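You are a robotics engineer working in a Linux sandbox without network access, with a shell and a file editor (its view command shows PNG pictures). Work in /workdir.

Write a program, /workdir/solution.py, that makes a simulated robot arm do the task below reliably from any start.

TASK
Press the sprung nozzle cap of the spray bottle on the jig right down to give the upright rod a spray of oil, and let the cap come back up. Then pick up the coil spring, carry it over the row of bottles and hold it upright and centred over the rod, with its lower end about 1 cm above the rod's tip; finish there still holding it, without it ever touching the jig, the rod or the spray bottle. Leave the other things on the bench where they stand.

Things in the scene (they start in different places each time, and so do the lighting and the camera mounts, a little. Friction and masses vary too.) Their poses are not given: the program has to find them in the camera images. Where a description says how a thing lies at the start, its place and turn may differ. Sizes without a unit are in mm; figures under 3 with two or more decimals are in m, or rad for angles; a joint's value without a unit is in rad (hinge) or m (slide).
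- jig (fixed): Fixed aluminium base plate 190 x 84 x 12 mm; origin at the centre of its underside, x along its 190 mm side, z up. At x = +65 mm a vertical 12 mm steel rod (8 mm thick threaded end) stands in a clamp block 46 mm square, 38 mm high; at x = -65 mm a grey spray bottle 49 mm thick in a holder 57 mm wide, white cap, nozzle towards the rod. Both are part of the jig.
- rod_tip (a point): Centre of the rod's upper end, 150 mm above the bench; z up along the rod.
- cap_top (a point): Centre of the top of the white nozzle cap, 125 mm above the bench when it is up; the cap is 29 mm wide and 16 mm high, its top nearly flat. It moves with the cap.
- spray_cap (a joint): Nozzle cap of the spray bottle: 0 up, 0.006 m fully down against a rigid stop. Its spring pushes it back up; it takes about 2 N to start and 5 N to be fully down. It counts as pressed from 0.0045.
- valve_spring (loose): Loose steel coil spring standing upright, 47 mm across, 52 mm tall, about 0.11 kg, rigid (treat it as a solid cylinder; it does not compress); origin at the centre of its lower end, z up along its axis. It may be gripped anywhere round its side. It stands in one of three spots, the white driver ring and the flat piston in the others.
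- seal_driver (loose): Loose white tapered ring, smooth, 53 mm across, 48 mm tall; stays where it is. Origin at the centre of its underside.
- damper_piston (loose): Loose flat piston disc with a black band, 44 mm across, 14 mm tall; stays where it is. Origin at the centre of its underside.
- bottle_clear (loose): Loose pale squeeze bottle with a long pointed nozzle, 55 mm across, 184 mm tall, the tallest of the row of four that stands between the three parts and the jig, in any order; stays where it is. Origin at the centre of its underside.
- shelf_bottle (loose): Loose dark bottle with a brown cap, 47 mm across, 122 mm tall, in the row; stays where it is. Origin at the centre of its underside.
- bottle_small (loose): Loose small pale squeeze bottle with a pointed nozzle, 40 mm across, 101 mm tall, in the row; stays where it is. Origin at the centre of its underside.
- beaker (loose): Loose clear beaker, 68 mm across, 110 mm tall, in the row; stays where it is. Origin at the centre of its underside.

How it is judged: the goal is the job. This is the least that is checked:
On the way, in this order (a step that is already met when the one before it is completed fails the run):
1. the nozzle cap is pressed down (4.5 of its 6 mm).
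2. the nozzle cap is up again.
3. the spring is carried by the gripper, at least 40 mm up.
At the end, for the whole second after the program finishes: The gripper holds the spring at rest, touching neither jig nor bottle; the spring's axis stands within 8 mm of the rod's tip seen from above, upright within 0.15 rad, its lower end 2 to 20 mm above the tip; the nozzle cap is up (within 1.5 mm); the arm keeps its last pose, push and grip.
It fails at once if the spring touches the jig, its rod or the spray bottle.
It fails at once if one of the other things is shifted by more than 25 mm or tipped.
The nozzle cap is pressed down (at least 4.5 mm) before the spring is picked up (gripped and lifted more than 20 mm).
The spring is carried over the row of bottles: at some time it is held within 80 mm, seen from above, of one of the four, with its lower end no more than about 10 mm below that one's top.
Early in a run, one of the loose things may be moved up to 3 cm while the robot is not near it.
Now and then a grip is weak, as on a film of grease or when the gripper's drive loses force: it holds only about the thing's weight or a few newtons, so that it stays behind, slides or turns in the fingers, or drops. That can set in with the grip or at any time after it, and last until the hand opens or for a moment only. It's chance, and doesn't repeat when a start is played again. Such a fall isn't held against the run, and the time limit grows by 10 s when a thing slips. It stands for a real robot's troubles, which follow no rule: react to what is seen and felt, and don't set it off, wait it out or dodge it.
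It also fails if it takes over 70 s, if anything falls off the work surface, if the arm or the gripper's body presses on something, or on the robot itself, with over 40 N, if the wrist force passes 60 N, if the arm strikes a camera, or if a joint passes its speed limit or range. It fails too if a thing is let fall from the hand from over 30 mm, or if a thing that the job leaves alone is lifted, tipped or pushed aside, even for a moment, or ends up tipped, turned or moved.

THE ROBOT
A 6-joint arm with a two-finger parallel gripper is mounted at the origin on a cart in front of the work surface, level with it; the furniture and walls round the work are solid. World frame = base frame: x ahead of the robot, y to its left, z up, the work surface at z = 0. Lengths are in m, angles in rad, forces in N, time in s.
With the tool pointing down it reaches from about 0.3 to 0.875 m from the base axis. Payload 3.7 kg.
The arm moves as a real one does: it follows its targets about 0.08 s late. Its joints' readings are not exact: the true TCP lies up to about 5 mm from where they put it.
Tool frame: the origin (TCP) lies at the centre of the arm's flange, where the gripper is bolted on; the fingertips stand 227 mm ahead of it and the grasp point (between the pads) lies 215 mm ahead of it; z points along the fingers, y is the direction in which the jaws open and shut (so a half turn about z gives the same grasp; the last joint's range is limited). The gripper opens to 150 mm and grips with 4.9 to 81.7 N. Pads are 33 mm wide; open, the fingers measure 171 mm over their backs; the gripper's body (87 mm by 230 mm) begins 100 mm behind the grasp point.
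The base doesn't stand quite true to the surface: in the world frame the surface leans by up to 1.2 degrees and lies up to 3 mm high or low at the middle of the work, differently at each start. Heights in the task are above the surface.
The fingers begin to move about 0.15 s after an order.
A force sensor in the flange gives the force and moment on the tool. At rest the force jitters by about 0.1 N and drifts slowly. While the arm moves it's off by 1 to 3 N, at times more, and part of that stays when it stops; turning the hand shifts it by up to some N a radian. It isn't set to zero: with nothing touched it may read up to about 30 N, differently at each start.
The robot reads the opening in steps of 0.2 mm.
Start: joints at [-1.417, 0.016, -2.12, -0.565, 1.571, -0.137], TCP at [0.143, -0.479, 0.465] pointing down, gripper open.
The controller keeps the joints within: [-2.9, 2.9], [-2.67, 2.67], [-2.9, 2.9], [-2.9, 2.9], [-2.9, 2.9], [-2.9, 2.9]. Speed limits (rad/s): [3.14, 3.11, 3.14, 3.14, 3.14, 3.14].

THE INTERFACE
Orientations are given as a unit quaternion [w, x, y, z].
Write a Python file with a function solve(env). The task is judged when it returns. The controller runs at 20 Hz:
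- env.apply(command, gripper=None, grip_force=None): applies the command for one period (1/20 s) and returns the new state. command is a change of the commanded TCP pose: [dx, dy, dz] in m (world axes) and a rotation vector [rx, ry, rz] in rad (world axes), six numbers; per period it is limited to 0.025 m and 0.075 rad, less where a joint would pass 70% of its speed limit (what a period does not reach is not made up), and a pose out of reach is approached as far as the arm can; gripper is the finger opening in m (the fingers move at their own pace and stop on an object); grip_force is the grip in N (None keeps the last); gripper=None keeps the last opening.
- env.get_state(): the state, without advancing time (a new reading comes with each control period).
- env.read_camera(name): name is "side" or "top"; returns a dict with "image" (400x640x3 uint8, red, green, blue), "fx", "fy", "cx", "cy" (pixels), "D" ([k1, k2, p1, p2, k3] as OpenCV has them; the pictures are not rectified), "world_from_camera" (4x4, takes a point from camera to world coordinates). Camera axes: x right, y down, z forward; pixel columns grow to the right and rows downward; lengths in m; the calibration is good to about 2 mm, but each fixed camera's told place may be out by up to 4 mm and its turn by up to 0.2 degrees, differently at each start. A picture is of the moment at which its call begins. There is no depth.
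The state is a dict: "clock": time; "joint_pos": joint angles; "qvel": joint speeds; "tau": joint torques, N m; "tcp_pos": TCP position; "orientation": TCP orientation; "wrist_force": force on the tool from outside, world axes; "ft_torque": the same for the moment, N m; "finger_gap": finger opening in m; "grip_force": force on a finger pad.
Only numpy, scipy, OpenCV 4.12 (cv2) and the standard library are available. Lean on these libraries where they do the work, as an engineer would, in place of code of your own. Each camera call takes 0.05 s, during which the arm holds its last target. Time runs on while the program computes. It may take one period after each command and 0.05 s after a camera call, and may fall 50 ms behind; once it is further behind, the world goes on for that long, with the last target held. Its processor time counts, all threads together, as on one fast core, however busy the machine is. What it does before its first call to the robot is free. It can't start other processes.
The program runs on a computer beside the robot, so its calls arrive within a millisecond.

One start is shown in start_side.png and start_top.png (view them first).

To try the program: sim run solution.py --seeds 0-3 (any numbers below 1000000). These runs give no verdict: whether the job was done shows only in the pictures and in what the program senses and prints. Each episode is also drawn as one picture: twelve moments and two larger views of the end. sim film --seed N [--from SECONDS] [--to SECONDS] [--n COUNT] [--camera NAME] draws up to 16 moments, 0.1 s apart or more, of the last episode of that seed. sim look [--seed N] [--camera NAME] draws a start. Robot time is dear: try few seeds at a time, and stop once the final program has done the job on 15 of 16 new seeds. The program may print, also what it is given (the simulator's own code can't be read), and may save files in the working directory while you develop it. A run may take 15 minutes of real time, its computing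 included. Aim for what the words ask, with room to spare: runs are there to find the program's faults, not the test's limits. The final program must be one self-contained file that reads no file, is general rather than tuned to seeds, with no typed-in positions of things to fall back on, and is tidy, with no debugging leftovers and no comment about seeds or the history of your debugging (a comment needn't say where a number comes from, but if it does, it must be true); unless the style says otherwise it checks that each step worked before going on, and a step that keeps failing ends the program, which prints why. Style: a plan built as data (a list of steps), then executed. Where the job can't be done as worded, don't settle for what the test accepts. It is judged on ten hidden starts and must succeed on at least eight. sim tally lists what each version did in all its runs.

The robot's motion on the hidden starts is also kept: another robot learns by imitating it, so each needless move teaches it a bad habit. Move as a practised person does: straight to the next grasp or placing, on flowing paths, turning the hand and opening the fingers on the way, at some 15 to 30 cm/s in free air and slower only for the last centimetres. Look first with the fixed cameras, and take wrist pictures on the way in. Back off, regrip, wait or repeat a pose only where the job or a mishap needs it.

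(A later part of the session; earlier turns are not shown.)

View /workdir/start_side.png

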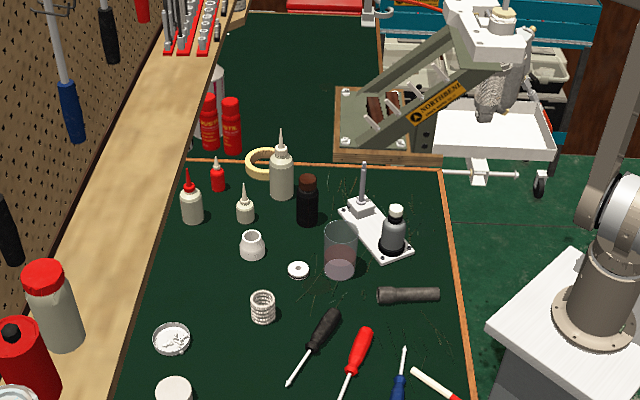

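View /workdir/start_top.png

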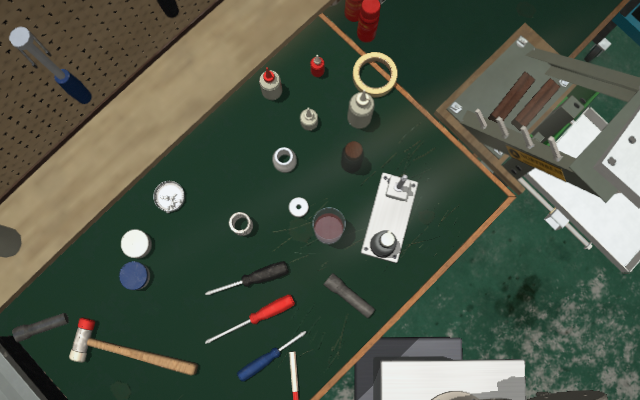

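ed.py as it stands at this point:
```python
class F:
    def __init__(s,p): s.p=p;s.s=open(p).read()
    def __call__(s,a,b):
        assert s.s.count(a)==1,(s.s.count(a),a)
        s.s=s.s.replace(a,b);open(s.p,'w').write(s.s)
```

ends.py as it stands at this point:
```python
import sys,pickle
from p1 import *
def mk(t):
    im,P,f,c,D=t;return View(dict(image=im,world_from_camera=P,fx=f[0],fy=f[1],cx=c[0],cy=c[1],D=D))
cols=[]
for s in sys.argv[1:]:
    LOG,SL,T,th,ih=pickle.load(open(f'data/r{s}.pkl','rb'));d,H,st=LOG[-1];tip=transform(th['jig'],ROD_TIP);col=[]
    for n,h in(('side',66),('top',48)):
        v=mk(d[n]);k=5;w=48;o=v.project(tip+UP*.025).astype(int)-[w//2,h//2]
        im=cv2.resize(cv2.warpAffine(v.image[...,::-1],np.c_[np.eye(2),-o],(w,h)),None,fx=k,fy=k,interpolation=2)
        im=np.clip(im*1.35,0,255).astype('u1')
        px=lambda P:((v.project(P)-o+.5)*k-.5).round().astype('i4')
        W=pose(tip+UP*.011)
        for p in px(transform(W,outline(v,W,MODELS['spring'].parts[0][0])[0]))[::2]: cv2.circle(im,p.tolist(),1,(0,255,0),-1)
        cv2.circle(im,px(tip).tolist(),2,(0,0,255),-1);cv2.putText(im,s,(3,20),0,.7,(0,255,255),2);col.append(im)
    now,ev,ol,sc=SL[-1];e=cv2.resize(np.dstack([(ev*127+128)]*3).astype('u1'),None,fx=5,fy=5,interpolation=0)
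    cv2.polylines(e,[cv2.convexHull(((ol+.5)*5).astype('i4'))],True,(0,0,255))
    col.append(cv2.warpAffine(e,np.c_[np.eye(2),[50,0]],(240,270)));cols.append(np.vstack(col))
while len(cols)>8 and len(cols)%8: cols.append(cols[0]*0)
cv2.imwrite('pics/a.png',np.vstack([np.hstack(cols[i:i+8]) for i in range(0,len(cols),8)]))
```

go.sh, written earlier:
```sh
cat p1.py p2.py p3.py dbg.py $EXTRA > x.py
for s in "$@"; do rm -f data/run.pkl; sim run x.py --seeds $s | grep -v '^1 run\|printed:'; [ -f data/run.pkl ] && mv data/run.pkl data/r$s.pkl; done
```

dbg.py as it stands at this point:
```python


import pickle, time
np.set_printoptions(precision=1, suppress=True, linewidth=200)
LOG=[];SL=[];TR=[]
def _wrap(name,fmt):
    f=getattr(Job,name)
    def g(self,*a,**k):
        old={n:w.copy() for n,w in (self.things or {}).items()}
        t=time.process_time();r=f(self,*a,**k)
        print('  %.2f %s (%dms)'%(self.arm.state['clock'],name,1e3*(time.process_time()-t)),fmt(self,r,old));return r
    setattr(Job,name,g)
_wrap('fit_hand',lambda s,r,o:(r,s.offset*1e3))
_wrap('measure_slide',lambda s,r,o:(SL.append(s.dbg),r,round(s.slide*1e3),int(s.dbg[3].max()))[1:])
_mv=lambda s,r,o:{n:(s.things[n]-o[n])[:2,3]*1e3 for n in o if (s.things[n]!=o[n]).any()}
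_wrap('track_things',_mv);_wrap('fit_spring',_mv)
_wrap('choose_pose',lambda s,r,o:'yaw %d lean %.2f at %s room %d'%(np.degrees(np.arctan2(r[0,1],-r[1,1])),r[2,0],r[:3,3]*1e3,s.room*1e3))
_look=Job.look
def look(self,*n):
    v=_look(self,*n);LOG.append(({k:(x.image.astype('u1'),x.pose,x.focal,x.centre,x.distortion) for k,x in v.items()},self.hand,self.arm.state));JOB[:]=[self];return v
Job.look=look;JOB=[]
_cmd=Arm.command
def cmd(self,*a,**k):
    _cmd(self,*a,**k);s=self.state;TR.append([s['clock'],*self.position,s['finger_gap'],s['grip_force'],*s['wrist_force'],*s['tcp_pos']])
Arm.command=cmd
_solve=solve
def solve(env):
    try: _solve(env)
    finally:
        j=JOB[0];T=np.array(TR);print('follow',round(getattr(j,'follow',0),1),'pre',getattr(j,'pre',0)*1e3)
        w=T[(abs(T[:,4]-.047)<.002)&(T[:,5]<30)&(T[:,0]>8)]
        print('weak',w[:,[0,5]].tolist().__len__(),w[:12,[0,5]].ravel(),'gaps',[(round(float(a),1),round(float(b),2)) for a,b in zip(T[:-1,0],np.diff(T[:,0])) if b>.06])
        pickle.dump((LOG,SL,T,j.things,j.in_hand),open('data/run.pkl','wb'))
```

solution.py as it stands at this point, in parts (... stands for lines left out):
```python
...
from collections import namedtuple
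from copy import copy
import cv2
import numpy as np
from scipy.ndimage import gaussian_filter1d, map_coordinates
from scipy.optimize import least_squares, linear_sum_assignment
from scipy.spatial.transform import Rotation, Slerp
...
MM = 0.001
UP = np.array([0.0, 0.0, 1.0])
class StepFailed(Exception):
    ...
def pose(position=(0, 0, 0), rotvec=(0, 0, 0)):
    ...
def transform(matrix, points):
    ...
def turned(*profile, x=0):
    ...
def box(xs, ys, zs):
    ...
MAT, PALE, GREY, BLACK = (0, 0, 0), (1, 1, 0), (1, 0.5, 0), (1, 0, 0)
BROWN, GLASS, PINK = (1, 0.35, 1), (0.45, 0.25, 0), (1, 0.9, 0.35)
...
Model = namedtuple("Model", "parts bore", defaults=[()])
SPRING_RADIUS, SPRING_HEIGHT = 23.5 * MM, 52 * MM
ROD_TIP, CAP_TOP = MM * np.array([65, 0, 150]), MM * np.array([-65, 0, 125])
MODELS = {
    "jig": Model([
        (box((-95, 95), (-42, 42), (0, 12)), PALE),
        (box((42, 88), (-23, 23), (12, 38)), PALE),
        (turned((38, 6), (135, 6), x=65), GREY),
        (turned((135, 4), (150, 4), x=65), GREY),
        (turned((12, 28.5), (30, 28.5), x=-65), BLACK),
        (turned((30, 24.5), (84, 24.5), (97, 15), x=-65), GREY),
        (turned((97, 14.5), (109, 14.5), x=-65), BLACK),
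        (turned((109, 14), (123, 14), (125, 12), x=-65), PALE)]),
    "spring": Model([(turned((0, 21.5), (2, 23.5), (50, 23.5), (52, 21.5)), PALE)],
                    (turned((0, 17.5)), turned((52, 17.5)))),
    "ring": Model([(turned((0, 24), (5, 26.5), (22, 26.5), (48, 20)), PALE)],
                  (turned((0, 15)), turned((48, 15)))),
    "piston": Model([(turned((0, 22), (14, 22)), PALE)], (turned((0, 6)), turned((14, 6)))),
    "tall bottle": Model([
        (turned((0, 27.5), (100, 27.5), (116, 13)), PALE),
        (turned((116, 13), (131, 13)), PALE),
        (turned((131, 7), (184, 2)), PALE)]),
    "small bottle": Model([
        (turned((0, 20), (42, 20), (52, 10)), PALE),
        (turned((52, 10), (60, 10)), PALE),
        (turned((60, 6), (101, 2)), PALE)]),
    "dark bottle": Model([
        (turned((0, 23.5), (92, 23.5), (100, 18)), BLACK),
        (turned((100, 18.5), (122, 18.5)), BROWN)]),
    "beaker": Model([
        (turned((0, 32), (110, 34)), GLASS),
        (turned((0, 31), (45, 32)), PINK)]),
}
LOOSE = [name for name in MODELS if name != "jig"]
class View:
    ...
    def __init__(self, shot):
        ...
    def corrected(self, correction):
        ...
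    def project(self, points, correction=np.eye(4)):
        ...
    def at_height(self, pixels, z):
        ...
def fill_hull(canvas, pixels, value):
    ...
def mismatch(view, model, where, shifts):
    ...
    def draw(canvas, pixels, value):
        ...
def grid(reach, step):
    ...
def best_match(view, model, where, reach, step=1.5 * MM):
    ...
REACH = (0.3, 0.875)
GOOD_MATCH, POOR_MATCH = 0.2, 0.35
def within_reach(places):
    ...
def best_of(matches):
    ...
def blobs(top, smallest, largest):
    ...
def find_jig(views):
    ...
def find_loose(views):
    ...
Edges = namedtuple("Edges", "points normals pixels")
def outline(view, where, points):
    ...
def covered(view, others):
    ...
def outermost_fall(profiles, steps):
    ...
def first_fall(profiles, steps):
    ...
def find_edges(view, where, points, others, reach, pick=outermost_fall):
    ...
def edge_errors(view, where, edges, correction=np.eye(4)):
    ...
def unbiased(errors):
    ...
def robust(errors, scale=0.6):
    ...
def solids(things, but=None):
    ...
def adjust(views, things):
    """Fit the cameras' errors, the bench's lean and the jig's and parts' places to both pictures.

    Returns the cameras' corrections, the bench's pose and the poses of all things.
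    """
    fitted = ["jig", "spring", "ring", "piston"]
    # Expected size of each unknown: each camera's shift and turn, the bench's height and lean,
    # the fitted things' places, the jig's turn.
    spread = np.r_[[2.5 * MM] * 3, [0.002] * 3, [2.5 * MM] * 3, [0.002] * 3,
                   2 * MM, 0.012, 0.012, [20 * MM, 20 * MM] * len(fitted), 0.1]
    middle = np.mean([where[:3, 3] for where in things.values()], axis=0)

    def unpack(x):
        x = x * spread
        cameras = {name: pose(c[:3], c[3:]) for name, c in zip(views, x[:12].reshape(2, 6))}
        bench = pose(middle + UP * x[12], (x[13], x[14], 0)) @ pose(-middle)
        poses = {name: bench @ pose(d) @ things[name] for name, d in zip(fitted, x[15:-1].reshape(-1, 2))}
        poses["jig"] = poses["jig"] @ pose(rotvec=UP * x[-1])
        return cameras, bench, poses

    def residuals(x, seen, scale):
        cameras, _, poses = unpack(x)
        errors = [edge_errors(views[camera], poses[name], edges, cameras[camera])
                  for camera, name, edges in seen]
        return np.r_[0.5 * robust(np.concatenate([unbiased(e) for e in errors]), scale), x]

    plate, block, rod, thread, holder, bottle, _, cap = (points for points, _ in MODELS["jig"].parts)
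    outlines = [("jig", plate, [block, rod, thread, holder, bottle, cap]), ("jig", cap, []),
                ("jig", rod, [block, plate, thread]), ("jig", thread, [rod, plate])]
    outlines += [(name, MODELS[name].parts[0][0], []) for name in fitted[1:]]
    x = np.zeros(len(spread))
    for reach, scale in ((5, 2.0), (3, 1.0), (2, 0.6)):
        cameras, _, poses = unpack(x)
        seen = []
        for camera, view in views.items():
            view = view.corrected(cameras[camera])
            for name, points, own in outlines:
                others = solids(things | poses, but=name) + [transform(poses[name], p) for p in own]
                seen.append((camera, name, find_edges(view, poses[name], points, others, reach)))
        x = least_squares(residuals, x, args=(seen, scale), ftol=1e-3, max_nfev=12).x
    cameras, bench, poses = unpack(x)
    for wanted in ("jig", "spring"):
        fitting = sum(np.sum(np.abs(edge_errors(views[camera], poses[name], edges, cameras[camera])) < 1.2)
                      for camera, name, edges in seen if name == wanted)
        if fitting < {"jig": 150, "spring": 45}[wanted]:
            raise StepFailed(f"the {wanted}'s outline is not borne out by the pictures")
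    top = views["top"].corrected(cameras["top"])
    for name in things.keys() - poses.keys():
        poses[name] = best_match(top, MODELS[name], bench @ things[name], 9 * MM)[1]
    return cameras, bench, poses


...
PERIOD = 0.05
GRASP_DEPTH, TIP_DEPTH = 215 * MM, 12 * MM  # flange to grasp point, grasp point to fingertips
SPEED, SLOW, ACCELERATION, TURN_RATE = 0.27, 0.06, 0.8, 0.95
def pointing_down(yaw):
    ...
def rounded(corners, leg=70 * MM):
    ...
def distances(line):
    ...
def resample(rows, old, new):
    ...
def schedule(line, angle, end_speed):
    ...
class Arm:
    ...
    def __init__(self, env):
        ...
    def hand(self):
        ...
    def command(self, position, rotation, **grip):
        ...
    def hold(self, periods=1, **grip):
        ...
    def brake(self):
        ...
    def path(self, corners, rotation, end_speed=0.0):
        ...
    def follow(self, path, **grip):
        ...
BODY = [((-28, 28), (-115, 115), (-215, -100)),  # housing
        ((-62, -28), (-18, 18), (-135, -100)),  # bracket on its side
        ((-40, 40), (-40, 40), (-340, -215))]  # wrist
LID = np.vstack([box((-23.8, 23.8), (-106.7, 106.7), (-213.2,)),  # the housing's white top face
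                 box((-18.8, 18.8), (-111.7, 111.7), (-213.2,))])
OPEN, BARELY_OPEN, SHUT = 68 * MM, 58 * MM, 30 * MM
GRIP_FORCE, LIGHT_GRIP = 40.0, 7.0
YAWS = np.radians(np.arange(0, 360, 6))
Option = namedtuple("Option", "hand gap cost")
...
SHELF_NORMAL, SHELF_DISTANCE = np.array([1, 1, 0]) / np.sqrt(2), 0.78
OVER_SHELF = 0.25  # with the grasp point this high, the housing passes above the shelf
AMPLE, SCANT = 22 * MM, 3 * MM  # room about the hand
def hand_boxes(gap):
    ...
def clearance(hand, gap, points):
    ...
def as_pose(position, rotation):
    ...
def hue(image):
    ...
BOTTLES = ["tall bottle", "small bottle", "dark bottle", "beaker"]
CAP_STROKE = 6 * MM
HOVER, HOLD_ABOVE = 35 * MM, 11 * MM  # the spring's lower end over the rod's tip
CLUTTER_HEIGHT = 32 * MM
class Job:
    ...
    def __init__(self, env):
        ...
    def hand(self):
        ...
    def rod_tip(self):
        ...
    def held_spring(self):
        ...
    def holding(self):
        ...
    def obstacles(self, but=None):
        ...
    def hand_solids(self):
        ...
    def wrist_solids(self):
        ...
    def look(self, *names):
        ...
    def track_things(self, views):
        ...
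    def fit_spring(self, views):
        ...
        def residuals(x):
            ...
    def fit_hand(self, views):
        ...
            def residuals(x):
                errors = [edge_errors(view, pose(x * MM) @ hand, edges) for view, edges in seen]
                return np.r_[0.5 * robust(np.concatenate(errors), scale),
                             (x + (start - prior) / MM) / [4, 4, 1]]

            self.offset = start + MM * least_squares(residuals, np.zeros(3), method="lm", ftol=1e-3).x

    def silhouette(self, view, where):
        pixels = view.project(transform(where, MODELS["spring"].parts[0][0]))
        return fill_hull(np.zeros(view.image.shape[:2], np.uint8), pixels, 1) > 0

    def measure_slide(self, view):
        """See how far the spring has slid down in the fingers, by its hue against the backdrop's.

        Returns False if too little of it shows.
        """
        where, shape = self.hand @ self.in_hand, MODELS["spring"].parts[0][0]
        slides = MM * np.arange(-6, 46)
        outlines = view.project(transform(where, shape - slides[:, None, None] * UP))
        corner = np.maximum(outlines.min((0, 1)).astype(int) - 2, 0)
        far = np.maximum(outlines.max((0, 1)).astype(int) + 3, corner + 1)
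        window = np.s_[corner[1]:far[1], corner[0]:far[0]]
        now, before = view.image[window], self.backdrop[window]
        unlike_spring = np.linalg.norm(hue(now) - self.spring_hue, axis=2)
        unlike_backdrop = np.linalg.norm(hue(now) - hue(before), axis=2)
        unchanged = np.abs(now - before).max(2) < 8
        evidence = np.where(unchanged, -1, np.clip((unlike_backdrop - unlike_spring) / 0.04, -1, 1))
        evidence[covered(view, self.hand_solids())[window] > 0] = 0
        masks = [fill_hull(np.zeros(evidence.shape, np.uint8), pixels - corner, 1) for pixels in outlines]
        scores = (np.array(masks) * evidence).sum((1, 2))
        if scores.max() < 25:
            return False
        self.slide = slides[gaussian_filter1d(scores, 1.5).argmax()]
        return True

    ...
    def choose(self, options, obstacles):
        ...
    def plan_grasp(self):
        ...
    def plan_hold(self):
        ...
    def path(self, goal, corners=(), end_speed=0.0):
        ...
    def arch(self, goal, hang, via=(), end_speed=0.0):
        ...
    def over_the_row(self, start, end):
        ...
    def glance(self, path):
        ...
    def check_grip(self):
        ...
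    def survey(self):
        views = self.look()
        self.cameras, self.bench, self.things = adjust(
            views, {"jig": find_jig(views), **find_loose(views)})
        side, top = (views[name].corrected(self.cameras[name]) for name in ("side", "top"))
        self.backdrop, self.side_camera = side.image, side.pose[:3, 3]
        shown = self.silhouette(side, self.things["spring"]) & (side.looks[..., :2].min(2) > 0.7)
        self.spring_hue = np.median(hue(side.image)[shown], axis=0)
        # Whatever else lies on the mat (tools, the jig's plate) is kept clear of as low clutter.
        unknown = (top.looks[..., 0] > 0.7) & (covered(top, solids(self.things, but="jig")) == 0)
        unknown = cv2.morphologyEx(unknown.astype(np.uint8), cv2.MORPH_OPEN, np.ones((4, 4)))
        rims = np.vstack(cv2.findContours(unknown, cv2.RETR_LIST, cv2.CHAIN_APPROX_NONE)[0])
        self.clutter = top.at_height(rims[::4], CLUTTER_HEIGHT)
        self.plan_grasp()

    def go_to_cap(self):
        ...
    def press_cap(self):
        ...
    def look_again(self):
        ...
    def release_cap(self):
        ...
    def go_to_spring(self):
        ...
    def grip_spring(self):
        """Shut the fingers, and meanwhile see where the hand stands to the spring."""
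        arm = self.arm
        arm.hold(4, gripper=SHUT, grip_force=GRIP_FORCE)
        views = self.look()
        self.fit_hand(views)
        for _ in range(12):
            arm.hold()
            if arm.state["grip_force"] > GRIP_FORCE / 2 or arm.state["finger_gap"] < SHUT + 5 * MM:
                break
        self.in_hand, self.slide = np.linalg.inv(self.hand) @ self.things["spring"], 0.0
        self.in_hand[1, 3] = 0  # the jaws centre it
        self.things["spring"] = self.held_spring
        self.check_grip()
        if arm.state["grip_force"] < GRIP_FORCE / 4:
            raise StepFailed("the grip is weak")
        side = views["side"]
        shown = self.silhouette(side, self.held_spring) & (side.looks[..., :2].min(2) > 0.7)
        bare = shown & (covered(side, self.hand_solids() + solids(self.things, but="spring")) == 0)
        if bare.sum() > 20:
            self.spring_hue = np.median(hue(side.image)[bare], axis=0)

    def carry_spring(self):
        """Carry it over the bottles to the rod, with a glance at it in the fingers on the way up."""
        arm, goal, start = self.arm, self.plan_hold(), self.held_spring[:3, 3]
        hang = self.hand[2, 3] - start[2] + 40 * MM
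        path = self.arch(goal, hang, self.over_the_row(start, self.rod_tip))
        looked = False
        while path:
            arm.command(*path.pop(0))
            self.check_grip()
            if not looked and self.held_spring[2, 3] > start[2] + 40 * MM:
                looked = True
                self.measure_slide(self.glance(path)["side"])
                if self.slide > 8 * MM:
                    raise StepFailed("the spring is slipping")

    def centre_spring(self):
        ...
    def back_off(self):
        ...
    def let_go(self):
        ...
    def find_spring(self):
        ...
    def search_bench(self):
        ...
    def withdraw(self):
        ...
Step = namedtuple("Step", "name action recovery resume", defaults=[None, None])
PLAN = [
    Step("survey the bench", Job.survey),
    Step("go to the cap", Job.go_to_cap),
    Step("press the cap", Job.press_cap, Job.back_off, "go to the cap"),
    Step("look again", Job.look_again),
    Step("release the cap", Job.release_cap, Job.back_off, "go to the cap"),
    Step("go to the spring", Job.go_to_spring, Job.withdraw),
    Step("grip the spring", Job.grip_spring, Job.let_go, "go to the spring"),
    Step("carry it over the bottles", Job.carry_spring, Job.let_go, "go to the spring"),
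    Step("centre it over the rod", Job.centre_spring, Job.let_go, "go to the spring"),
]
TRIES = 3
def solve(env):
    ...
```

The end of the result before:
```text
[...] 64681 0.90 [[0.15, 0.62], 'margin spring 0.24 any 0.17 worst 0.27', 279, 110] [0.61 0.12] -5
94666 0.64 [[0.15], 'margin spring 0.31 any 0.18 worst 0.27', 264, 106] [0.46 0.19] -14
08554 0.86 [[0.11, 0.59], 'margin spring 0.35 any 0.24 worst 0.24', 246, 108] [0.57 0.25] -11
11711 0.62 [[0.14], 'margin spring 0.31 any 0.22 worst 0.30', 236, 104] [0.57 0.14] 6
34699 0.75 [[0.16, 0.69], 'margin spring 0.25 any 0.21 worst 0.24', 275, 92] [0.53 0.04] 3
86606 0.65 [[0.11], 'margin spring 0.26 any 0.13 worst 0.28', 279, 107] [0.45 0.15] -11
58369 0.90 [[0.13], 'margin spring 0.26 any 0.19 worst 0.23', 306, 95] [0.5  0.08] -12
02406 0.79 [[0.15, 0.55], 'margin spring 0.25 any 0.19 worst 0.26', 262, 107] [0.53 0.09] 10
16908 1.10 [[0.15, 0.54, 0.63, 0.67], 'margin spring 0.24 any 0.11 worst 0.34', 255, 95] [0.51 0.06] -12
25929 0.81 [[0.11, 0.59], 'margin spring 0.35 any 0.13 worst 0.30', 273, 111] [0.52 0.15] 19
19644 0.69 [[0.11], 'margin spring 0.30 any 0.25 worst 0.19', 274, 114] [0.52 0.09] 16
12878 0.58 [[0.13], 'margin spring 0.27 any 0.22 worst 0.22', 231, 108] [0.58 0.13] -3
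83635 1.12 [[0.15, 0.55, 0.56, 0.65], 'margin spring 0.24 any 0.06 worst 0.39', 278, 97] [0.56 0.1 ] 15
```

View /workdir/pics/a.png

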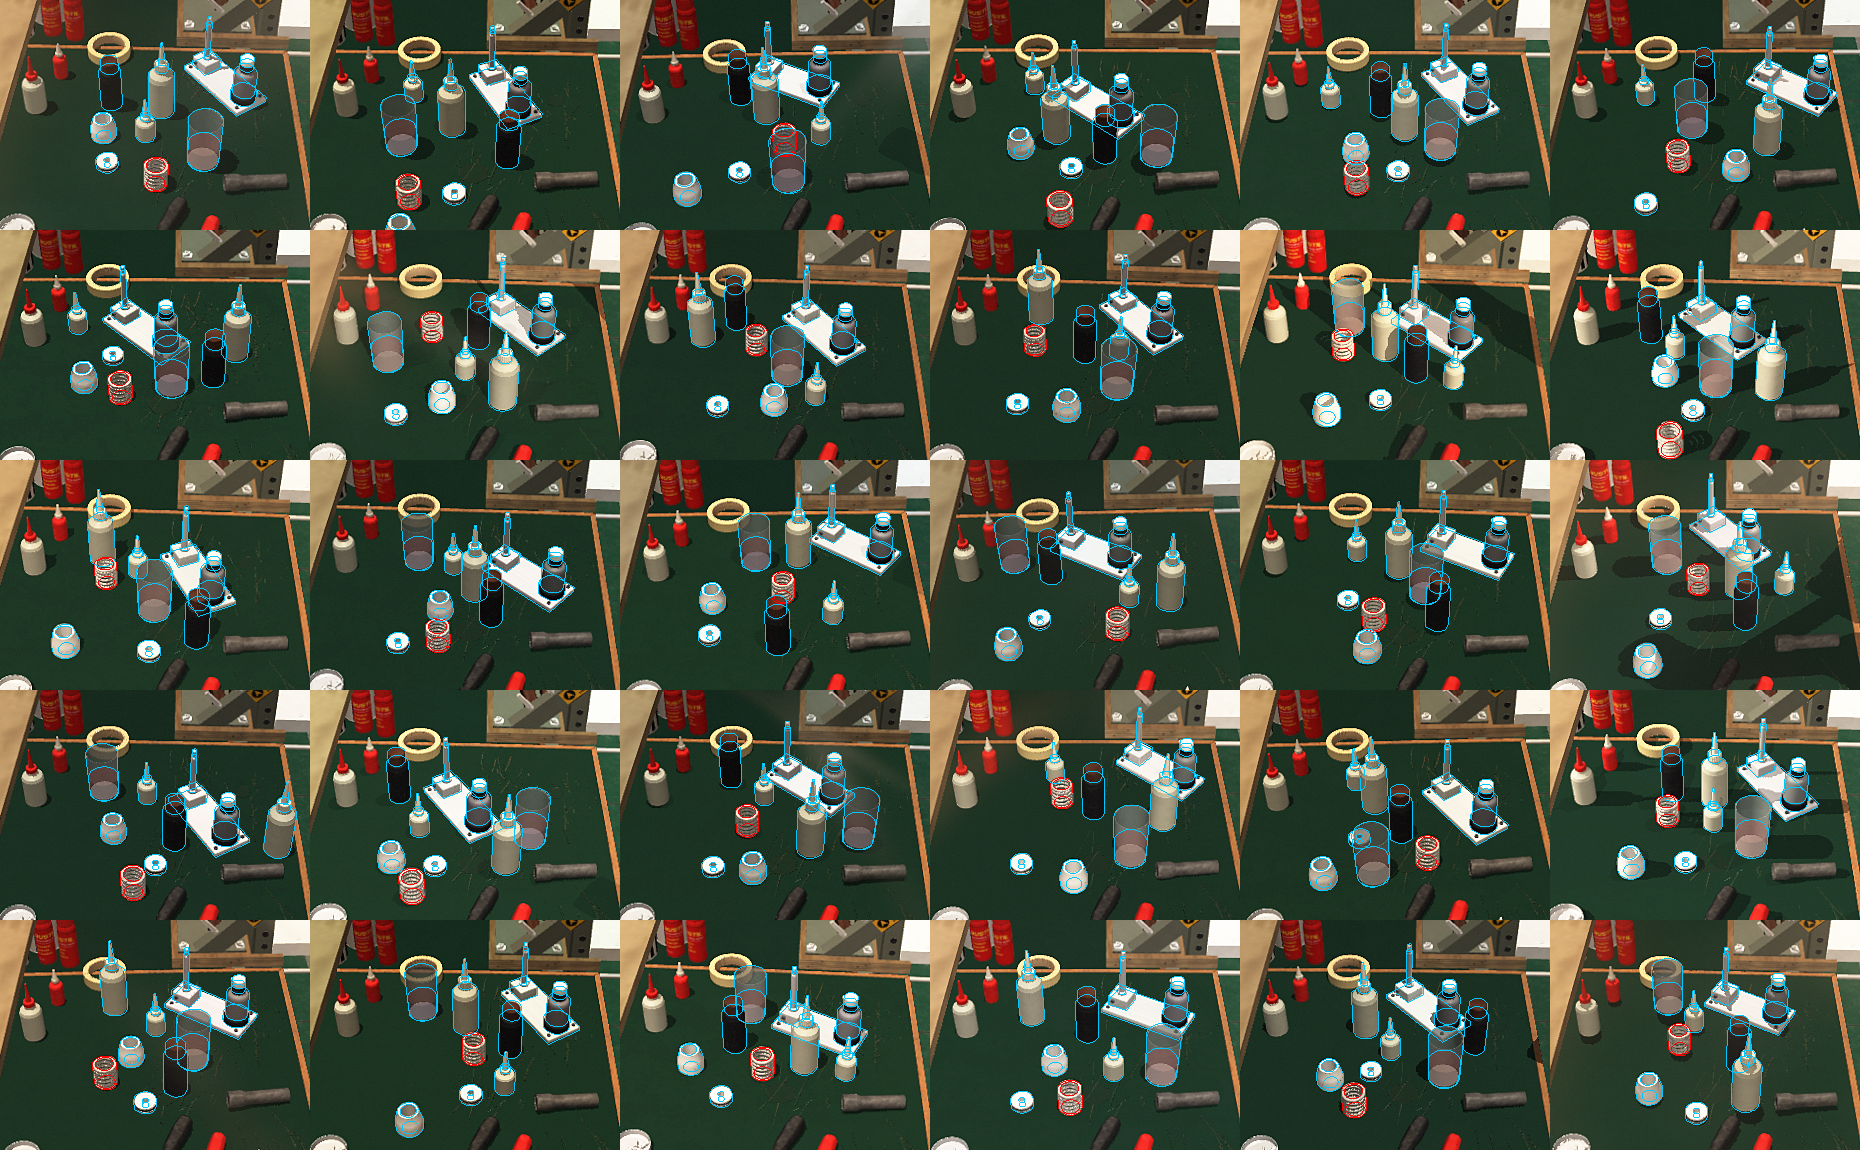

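```bash
cd /workdir; python3 - <<'E'
from ed import F
R=F('solution.py')
R('''for wanted in ("jig", "spring"):''','''for wanted, enough in (("jig", 150), ("spring", 30)):''')
R('''{"jig": 150, "spring": 45}[wanted]''','enough')
a=R.s.index("    def silhouette");b=R.s.index("    def measure_slide")
R(R.s[a:b],'''    def learn_hue(self, side, name):
        """Take a pale part's hue for the spring's, if enough of it shows in the side picture."""
        pixels = side.project(transform(self.things[name], MODELS[name].parts[0][0]))
        shown = fill_hull(np.zeros(side.image.shape[:2], np.uint8), pixels, 1) > 0
        shown &= side.looks[..., :2].min(2) > 0.7
        shown &= covered(side, self.hand_solids() + solids(self.things, but=name)) == 0
        if shown.sum() > 20:
            self.spring_hue = np.median(hue(side.image)[shown], axis=0)

''')
R('''        shown = self.silhouette(side, self.things["spring"]) & (side.looks[..., :2].min(2) > 0.7)
        self.spring_hue = np.median(hue(side.image)[shown], axis=0)
''','''        for name in ("jig", "ring", "spring"):  # the first two stand in for a hidden spring
            self.learn_hue(side, name)
''')
a=R.s.index('''        side = views["side"]
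        shown =''');b=R.s.index("    def carry_spring")
R(R.s[a:b],'''        self.learn_hue(views["side"], "spring")

''')
s=open('dbg.py').read().replace("(SL.append(s.dbg),r,round(s.slide*1e3),int(s.dbg[3].max()))[1:]","(r,round(s.slide*1e3))").replace("s.room*1e3","1e3*clearance(r.hand,r.gap,s.obstacles('spring'))")
open('dbg.py','w').write(s)
E
sed -i 's/cat p1.py p2.py p3.py/cat solution.py/' go.sh; sed -i '/now,ev,ol/d;/polylines(e/d;s/col.append(cv2.warpAffine(e.*;cols/cols/' ends.py
bash go.sh 1006 102 118 125 | grep -v 'fit_hand\|{}\|0.00 choose\|drawn\|follow'; python3 ends.py 1006 102 118 125
```

View /workdir/pics/a.png

```text
seed 1006: ran (13.19 s, 0.79 s of it while the program computed)
  peaks (forces smoothed over 0.04 s; joint_speed as a share of its limit): {'wrist_N': 17.23, 'joint_speed': 0.32}
    cap pressed to its stop, 7.1 mm from the first touch
      5.59 track_things (30ms) {'spring': array([-15. ,  19.5])}
      5.59 fit_spring (7ms) {'spring': array([ 0.5, -0.1])}
      5.59 choose (3ms) yaw -90 lean 0.00 at [497.  400.8  25.8] gap 68 room 19
      8.74 choose (4ms) yaw -66 lean 0.01 at [638.9 139.3 211.3] gap 47 room 53
      9.24 measure_slide (0ms) (True, 1)
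      11.09 measure_slide (0ms) (True, -1)
      11.79 measure_slide (0ms) (True, 0)
    spring held 9.4 mm above the rod's tip, 1.1 mm off its axis
    weak 0 [] gaps [(5.6, 0.15), (7.4, 0.1), (8.6, 0.15), (9.2, 0.1), (11.1, 0.15)]
seed 102: ran (13.21 s, 0.96 s of it while the program computed)
  peaks (forces smoothed over 0.04 s; joint_speed as a share of its limit): {'wrist_N': 15.93, 'joint_speed': 0.37}
    cap pressed to its stop, 6.7 mm from the first touch
      5.51 track_things (31ms) {'spring': array([-22.5,  -3. ])}
      5.51 fit_spring (8ms) {'spring': array([-0. , -0.1])}
      5.51 choose (3ms) yaw -48 lean 0.00 at [406.7 360.2  26.7] gap 68 room 20
      8.46 choose (0ms) yaw -48 lean 0.01 at [600.5  43.4 209.7] gap 47 room 53
      8.96 measure_slide (2ms) (True, -3)
      11.11 measure_slide (0ms) (True, -1)
      11.81 measure_slide (0ms) (True, 0)
    spring held 9.8 mm above the rod's tip, 0.7 mm off its axis
    weak 0 [] gaps [(5.5, 0.15), (7.4, 0.1), (8.3, 0.15), (9.0, 0.1), (11.1, 0.15)]
seed 118: ran (13.76 s, 0.91 s of it while the program computed)
  peaks (forces smoothed over 0.04 s; joint_speed as a share of its limit): {'wrist_N': 15.23, 'joint_speed': 0.3}
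    cap pressed to its stop, 6.9 mm from the first touch
      6.06 track_things (31ms) {'spring': array([-15.,   3.])}
      6.06 fit_spring (7ms) {'spring': array([0., 0.])}
      6.06 choose (3ms) yaw -84 lean 0.00 at [440.4 481.1  26.6] gap 68 room 21
      8.81 choose (4ms) yaw -65 lean 0.00 at [630.2 232.  212.3] gap 47 room 52
      9.31 measure_slide (0ms) (True, -2)
      11.21 measure_slide (3ms) (True, 5)
      11.66 measure_slide (3ms) (True, 4)
      12.36 measure_slide (0ms) (True, 5)
    spring held 8.9 mm above the rod's tip, 0.8 mm off its axis
    weak 2 [10.4 11.  10.5  9.1] gaps [(6.1, 0.15), (7.7, 0.1), (8.7, 0.15), (9.3, 0.1), (11.2, 0.15), (11.7, 0.15)]
seed 125: ran (12.77 s, 1.12 s of it while the program computed)
  peaks (forces smoothed over 0.04 s; joint_speed as a share of its limit): {'wrist_N': 15.73, 'joint_speed': 0.35}
    cap pressed to its stop, 6.3 mm from the first touch
      5.53 track_things (27ms) {'spring': array([-27. ,   1.5])}
      5.53 fit_spring (7ms) {'spring': array([-0.3,  0.3])}
      5.53 choose (3ms) yaw -66 lean 0.00 at [481.5 270.3  25.7] gap 68 room 13
      8.07 choose (0ms) yaw -66 lean 0.00 at [575.6  47.8 212.3] gap 47 room 54
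      8.57 measure_slide (3ms) (True, 0)
      10.22 measure_slide (3ms) (True, 6)
      10.68 measure_slide (0ms) (True, 6)
      11.38 measure_slide (0ms) (True, 6)
    spring held 9.8 mm above the rod's tip, 1.0 mm off its axis
    weak 2 [ 9.7 11.2  9.8  7.9] gaps [(5.5, 0.15), (7.0, 0.1), (7.9, 0.15), (8.6, 0.1), (10.2, 0.15), (10.7, 0.15)]
```

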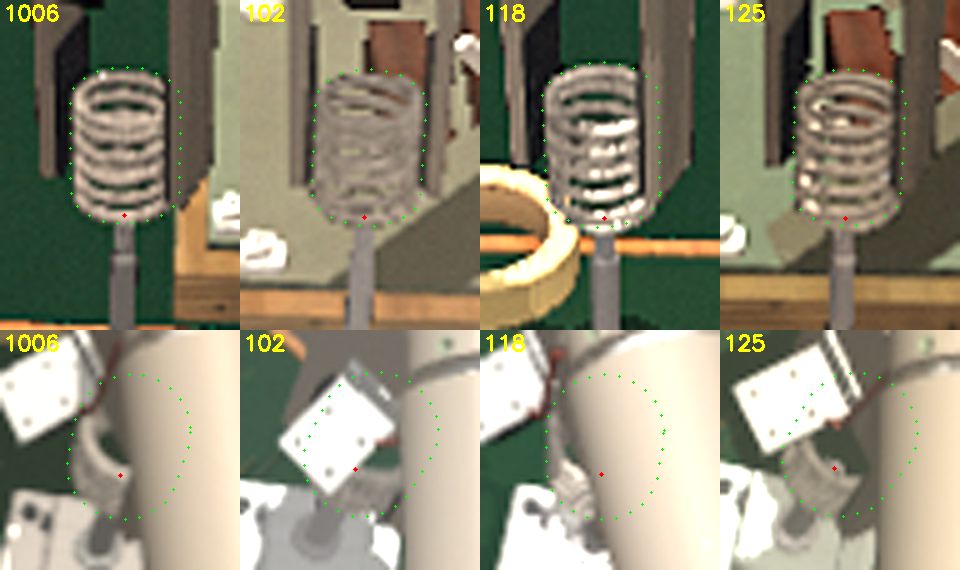

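```bash
cd /workdir; for r in 2000-2003 2004-2007 2008-2011 2012-2015; do sim run solution.py --seeds $r | grep -v 'drawn\|printed:\| run$' | sed 's/(forces smoothed.*limit)//'; done
python3 - <<'E'
import cv2,glob,numpy as np
T=[]
for s in range(2000,2016):
    im=cv2.imread(sorted(glob.glob(f'pics/film_*_{s}.png'))[-1])[745:1045,760:1040]
    im=cv2.resize(im,None,fx=1.6,fy=1.6,interpolation=2);cv2.putText(im,str(s),(3,20),0,.7,(0,255,255),2);T.append(im)
cv2.imwrite('pics/a.png',np.vstack([np.hstack(T[i:i+4]) for i in range(0,16,4)]))
E
```

View /workdir/pics/a.png

```text
seed 2000: ran (12.79 s, 0.89 s of it while the program computed)
  peaks : {'wrist_N': 14.97, 'joint_speed': 0.3}
    cap pressed to its stop, 6.8 mm from the first touch
    spring held 10.5 mm above the rod's tip, 0.7 mm off its axis
seed 2001: ran (13.41 s, 0.76 s of it while the program computed)
  peaks : {'wrist_N': 16.42, 'joint_speed': 0.33}
    cap pressed to its stop, 6.3 mm from the first touch
    spring held 10.3 mm above the rod's tip, 0.5 mm off its axis
seed 2002: ran (11.73 s, 0.63 s of it while the program computed)
  peaks : {'wrist_N': 15.18, 'joint_speed': 0.35}
    cap pressed to its stop, 6.5 mm from the first touch
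    spring held 10.6 mm above the rod's tip, 0.6 mm off its axis
seed 2003: ran (12.65 s, 0.65 s of it while the program computed)
  peaks : {'wrist_N': 15.97, 'joint_speed': 0.29}
    cap pressed to its stop, 6.7 mm from the first touch
    spring held 10.3 mm above the rod's tip, 0.5 mm off its axis
seed 2004: ran (12.93 s, 0.83 s of it while the program computed)
  peaks : {'wrist_N': 15.72, 'joint_speed': 0.4}
    cap pressed to its stop, 6.4 mm from the first touch
    spring held 10.2 mm above the rod's tip, 0.6 mm off its axis
seed 2005: ran (13.45 s, 1.0 s of it while the program computed)
  peaks : {'wrist_N': 18.74, 'joint_speed': 0.29}
    cap pressed to its stop, 7.1 mm from the first touch
    spring held 11.4 mm above the rod's tip, 0.6 mm off its axis
seed 2006: ran (13.34 s, 0.89 s of it while the program computed)
  peaks : {'wrist_N': 16.8, 'joint_speed': 0.34}
    cap pressed to its stop, 7.0 mm from the first touch
    spring held 9.3 mm above the rod's tip, 0.5 mm off its axis
seed 2007: ran (12.62 s, 1.02 s of it while the program computed)
  peaks : {'wrist_N': 15.87, 'joint_speed': 0.46}
    cap pressed to its stop, 7.0 mm from the first touch
    spring held 10.9 mm above the rod's tip, 0.2 mm off its axis
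seed 2008: ran (14.52 s, 0.68 s of it while the program computed)
  peaks : {'wrist_N': 16.32, 'joint_speed': 0.32}
    cap pressed to its stop, 6.3 mm from the first touch
    spring held 9.8 mm above the rod's tip, 0.2 mm off its axis
seed 2009: ran (12.83 s, 0.63 s of it while the program computed)
  peaks : {'wrist_N': 15.35, 'joint_speed': 0.41}
    cap pressed to its stop, 6.5 mm from the first touch
    spring held 9.6 mm above the rod's tip, 0.6 mm off its axis
seed 2010: ran (13.02 s, 1.02 s of it while the program computed)
  peaks : {'wrist_N': 15.86, 'joint_speed': 0.42}
    cap pressed to its stop, 6.5 mm from the first touch
    spring held 10.3 mm above the rod's tip, 0.9 mm off its axis
seed 2011: ran (15.06 s, 0.91 s of it while the program computed)
  peaks : {'wrist_N': 16.23, 'joint_speed': 0.36}
    cap pressed to its stop, 7.0 mm from the first touch
    spring held 10.8 mm above the rod's tip, 1.0 mm off its axis
seed 2012: ran (13.02 s, 0.97 s of it while the program computed)
  peaks : {'wrist_N': 18.14, 'joint_speed': 0.38}
    cap pressed to its stop, 6.9 mm from the first touch
    spring held 10.6 mm above the rod's tip, 0.3 mm off its axis
seed 2013: ran (12.03 s, 1.08 s of it while the program computed)
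  peaks : {'wrist_N': 15.0, 'joint_speed': 0.33}
    cap pressed to its stop, 6.3 mm from the first touch
    spring held 11.4 mm above the rod's tip, 0.3 mm off its axis
seed 2014: ran (12.34 s, 0.64 s of it while the program computed)
  peaks : {'wrist_N': 16.75, 'joint_speed': 0.37}
    cap pressed to its stop, 6.8 mm from the first touch
    spring held 11.0 mm above the rod's tip, 0.9 mm off its axis
seed 2015: ran (12.92 s, 1.07 s of it while the program computed)
  peaks : {'wrist_N': 18.38, 'joint_speed': 0.35}
    cap pressed to its stop, 6.5 mm from the first touch
    spring held 10.8 mm above the rod's tip, 0.7 mm off its axis
```

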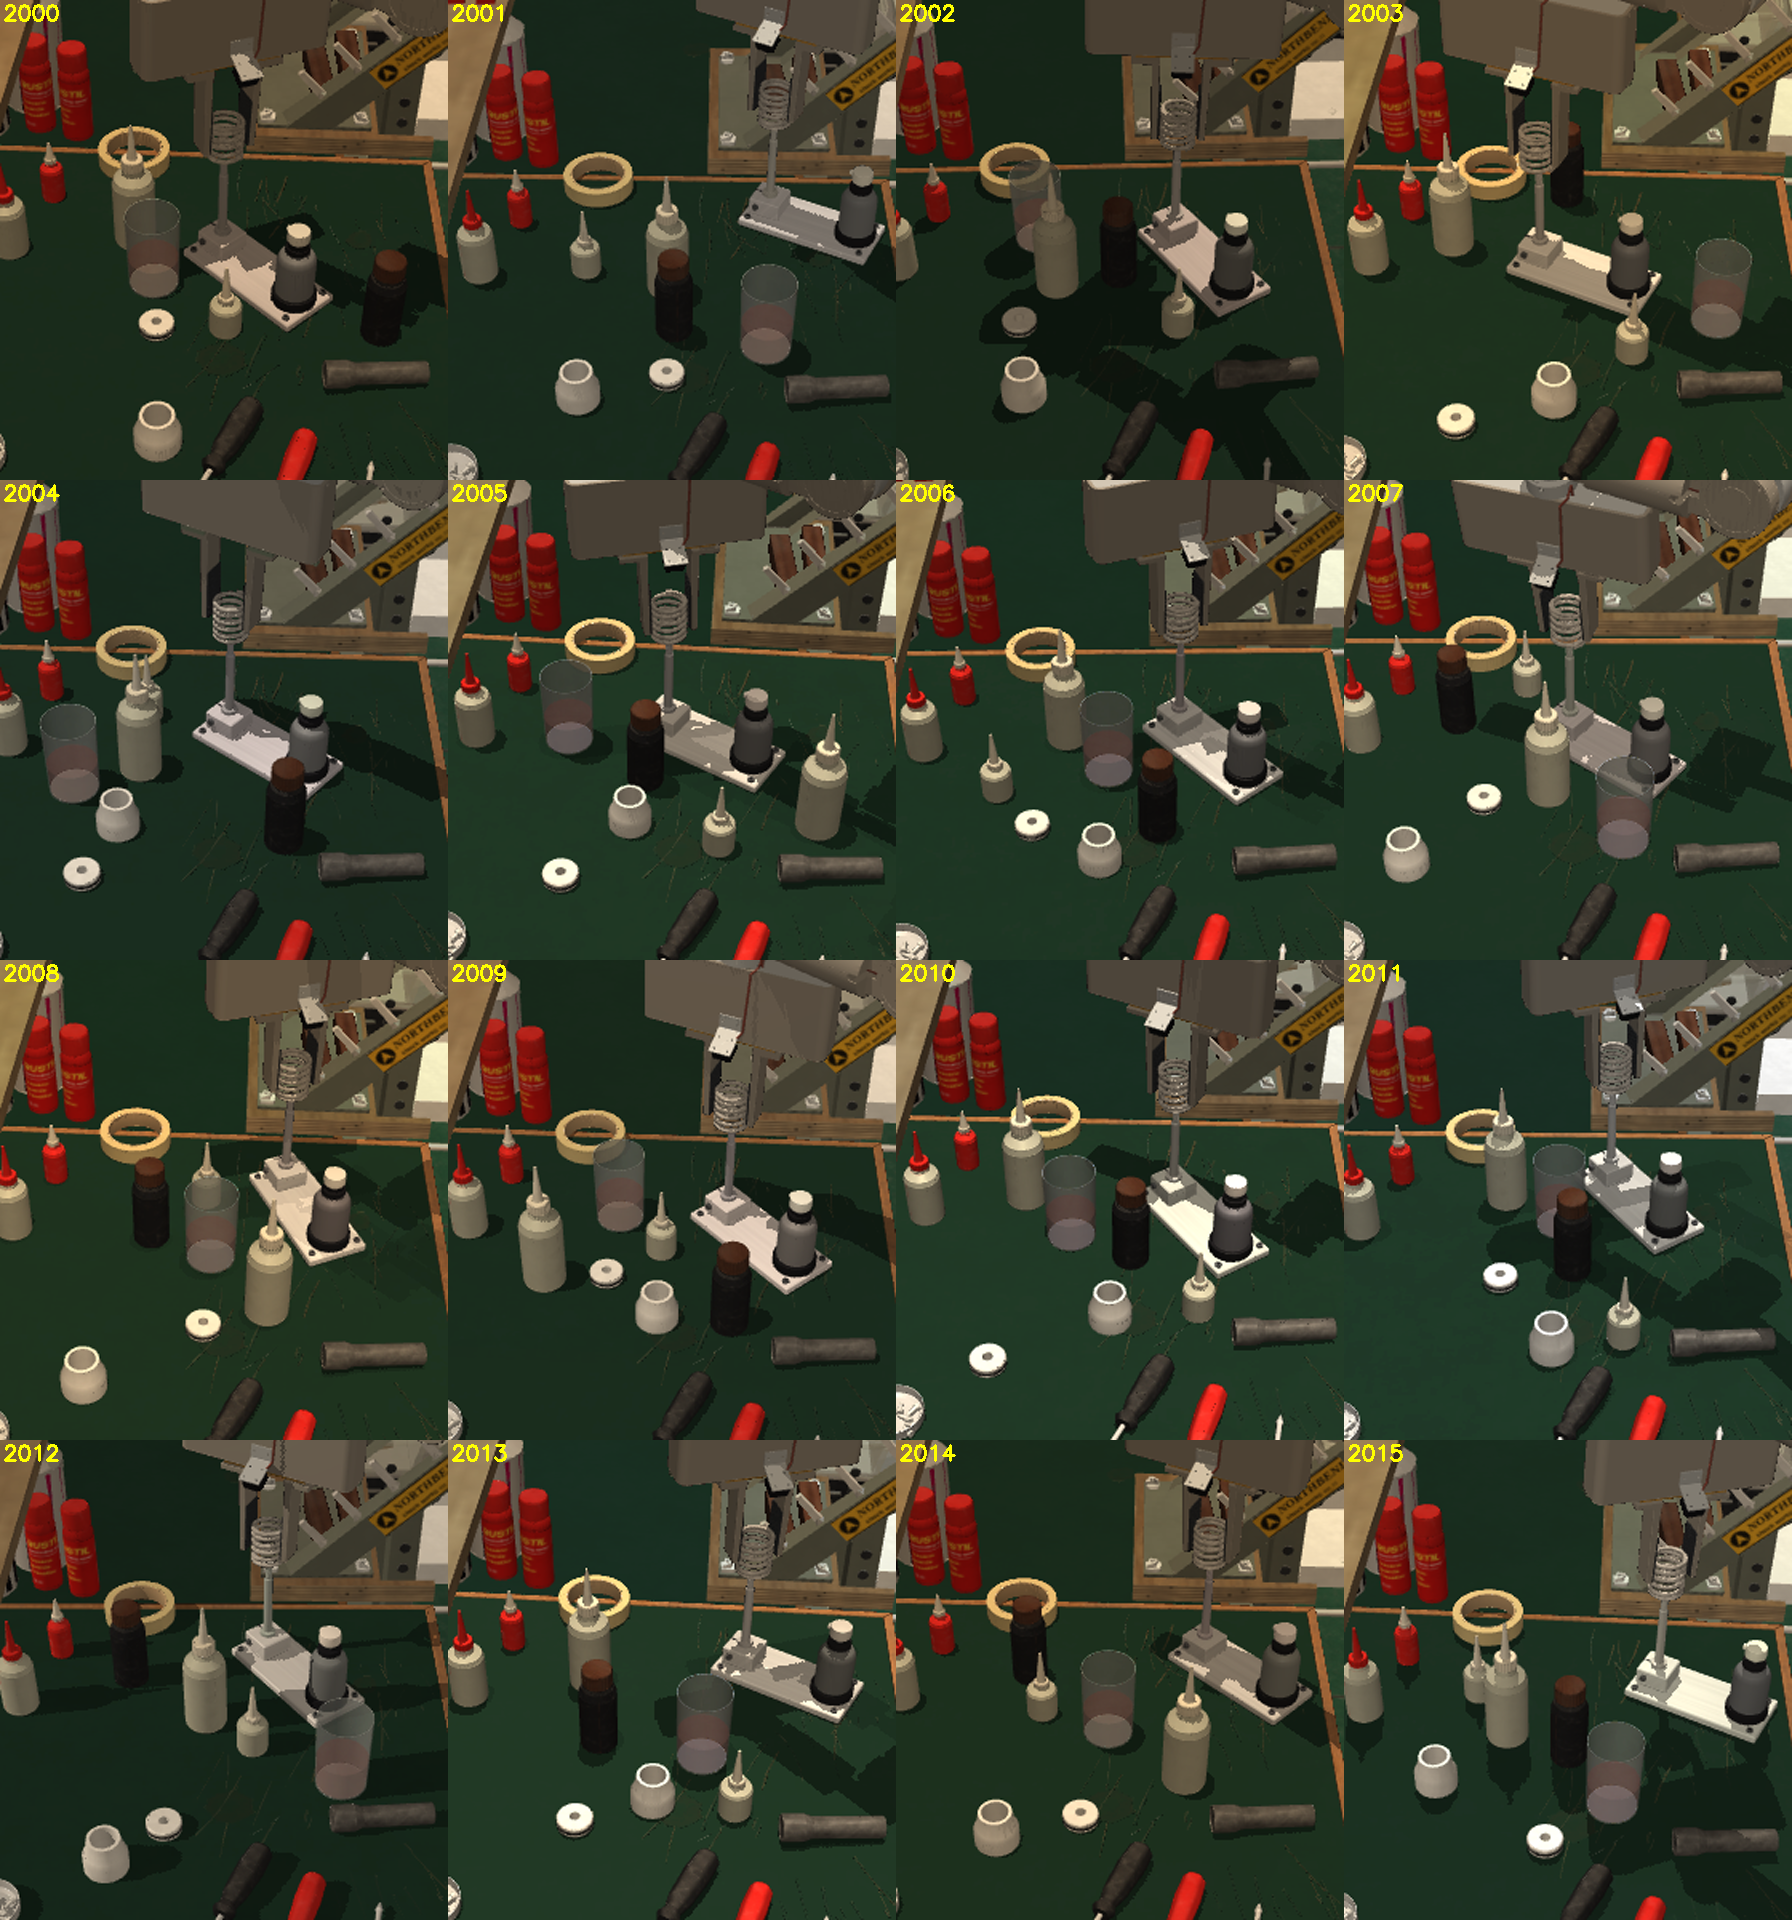

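```bash
cd /workdir; sim tally | tail -25; grep -nc 'DBG\|#D\|pickle\|open(\|seed' solution.py; grep -n '^import\|^from' solution.py
```

```text
version 1, grab.py: 1 runs, on seeds 0; peak wrist force 0 N, highest fall 0 mm, largest shift of a thing to be left alone 0 mm
version 2, grab.py: 21 runs, on seeds 0-19,1006; peak wrist force 0 N, highest fall 0 mm, largest shift of a thing to be left alone 0 mm
version 3, x.py: 2 runs, on seeds 2,18; peak wrist force 53 N, highest fall 0 mm, largest shift of a thing to be left alone 0 mm
version 4, x.py: 2 runs, on seeds 0,2; peak wrist force 15 N, highest fall 0 mm, largest shift of a thing to be left alone 0 mm
version 5, x.py: 12 runs, on seeds 1,3,5-6,8,12-14,16,20-22; peak wrist force 19 N, highest fall 0 mm, largest shift of a thing to be left alone 0 mm
version 6, x.py: 1 runs, on seeds 23; peak wrist force 15 N, highest fall 0 mm, largest shift of a thing to be left alone 0 mm
version 7, x.py: 1 runs, on seeds 24; peak wrist force 15 N, highest fall 0 mm, largest shift of a thing to be left alone 0 mm
version 8, x.py: 1 runs, on seeds 13; peak wrist force 17 N, highest fall 0 mm, largest shift of a thing to be left alone 0 mm
version 9, solution.py: 8 runs, on seeds 1000-1007; peak wrist force 74 N, highest fall 0 mm, largest shift of a thing to be left alone 0 mm
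version 10, grab.py: 30 runs, on seeds 100-129; peak wrist force 0 N, highest fall 0 mm, largest shift of a thing to be left alone 0 mm
version 11, x.py: 4 runs, on seeds 102,118,125,1006; peak wrist force 17 N, highest fall 0 mm, largest shift of a thing to be left alone 0 mm
version 12, solution.py as it stands: 16 runs, on seeds 2000-2015; peak wrist force 19 N, highest fall 0 mm, largest shift of a thing to be left alone 0 mm
0
6:from collections import namedtuple
7:from copy import copy
9:import cv2
10:import numpy as np
11:from scipy.ndimage import gaussian_filter1d, map_coordinates
12:from scipy.optimize import least_squares, linear_sum_assignment
13:from scipy.spatial.transform import Rotation, Slerp
```

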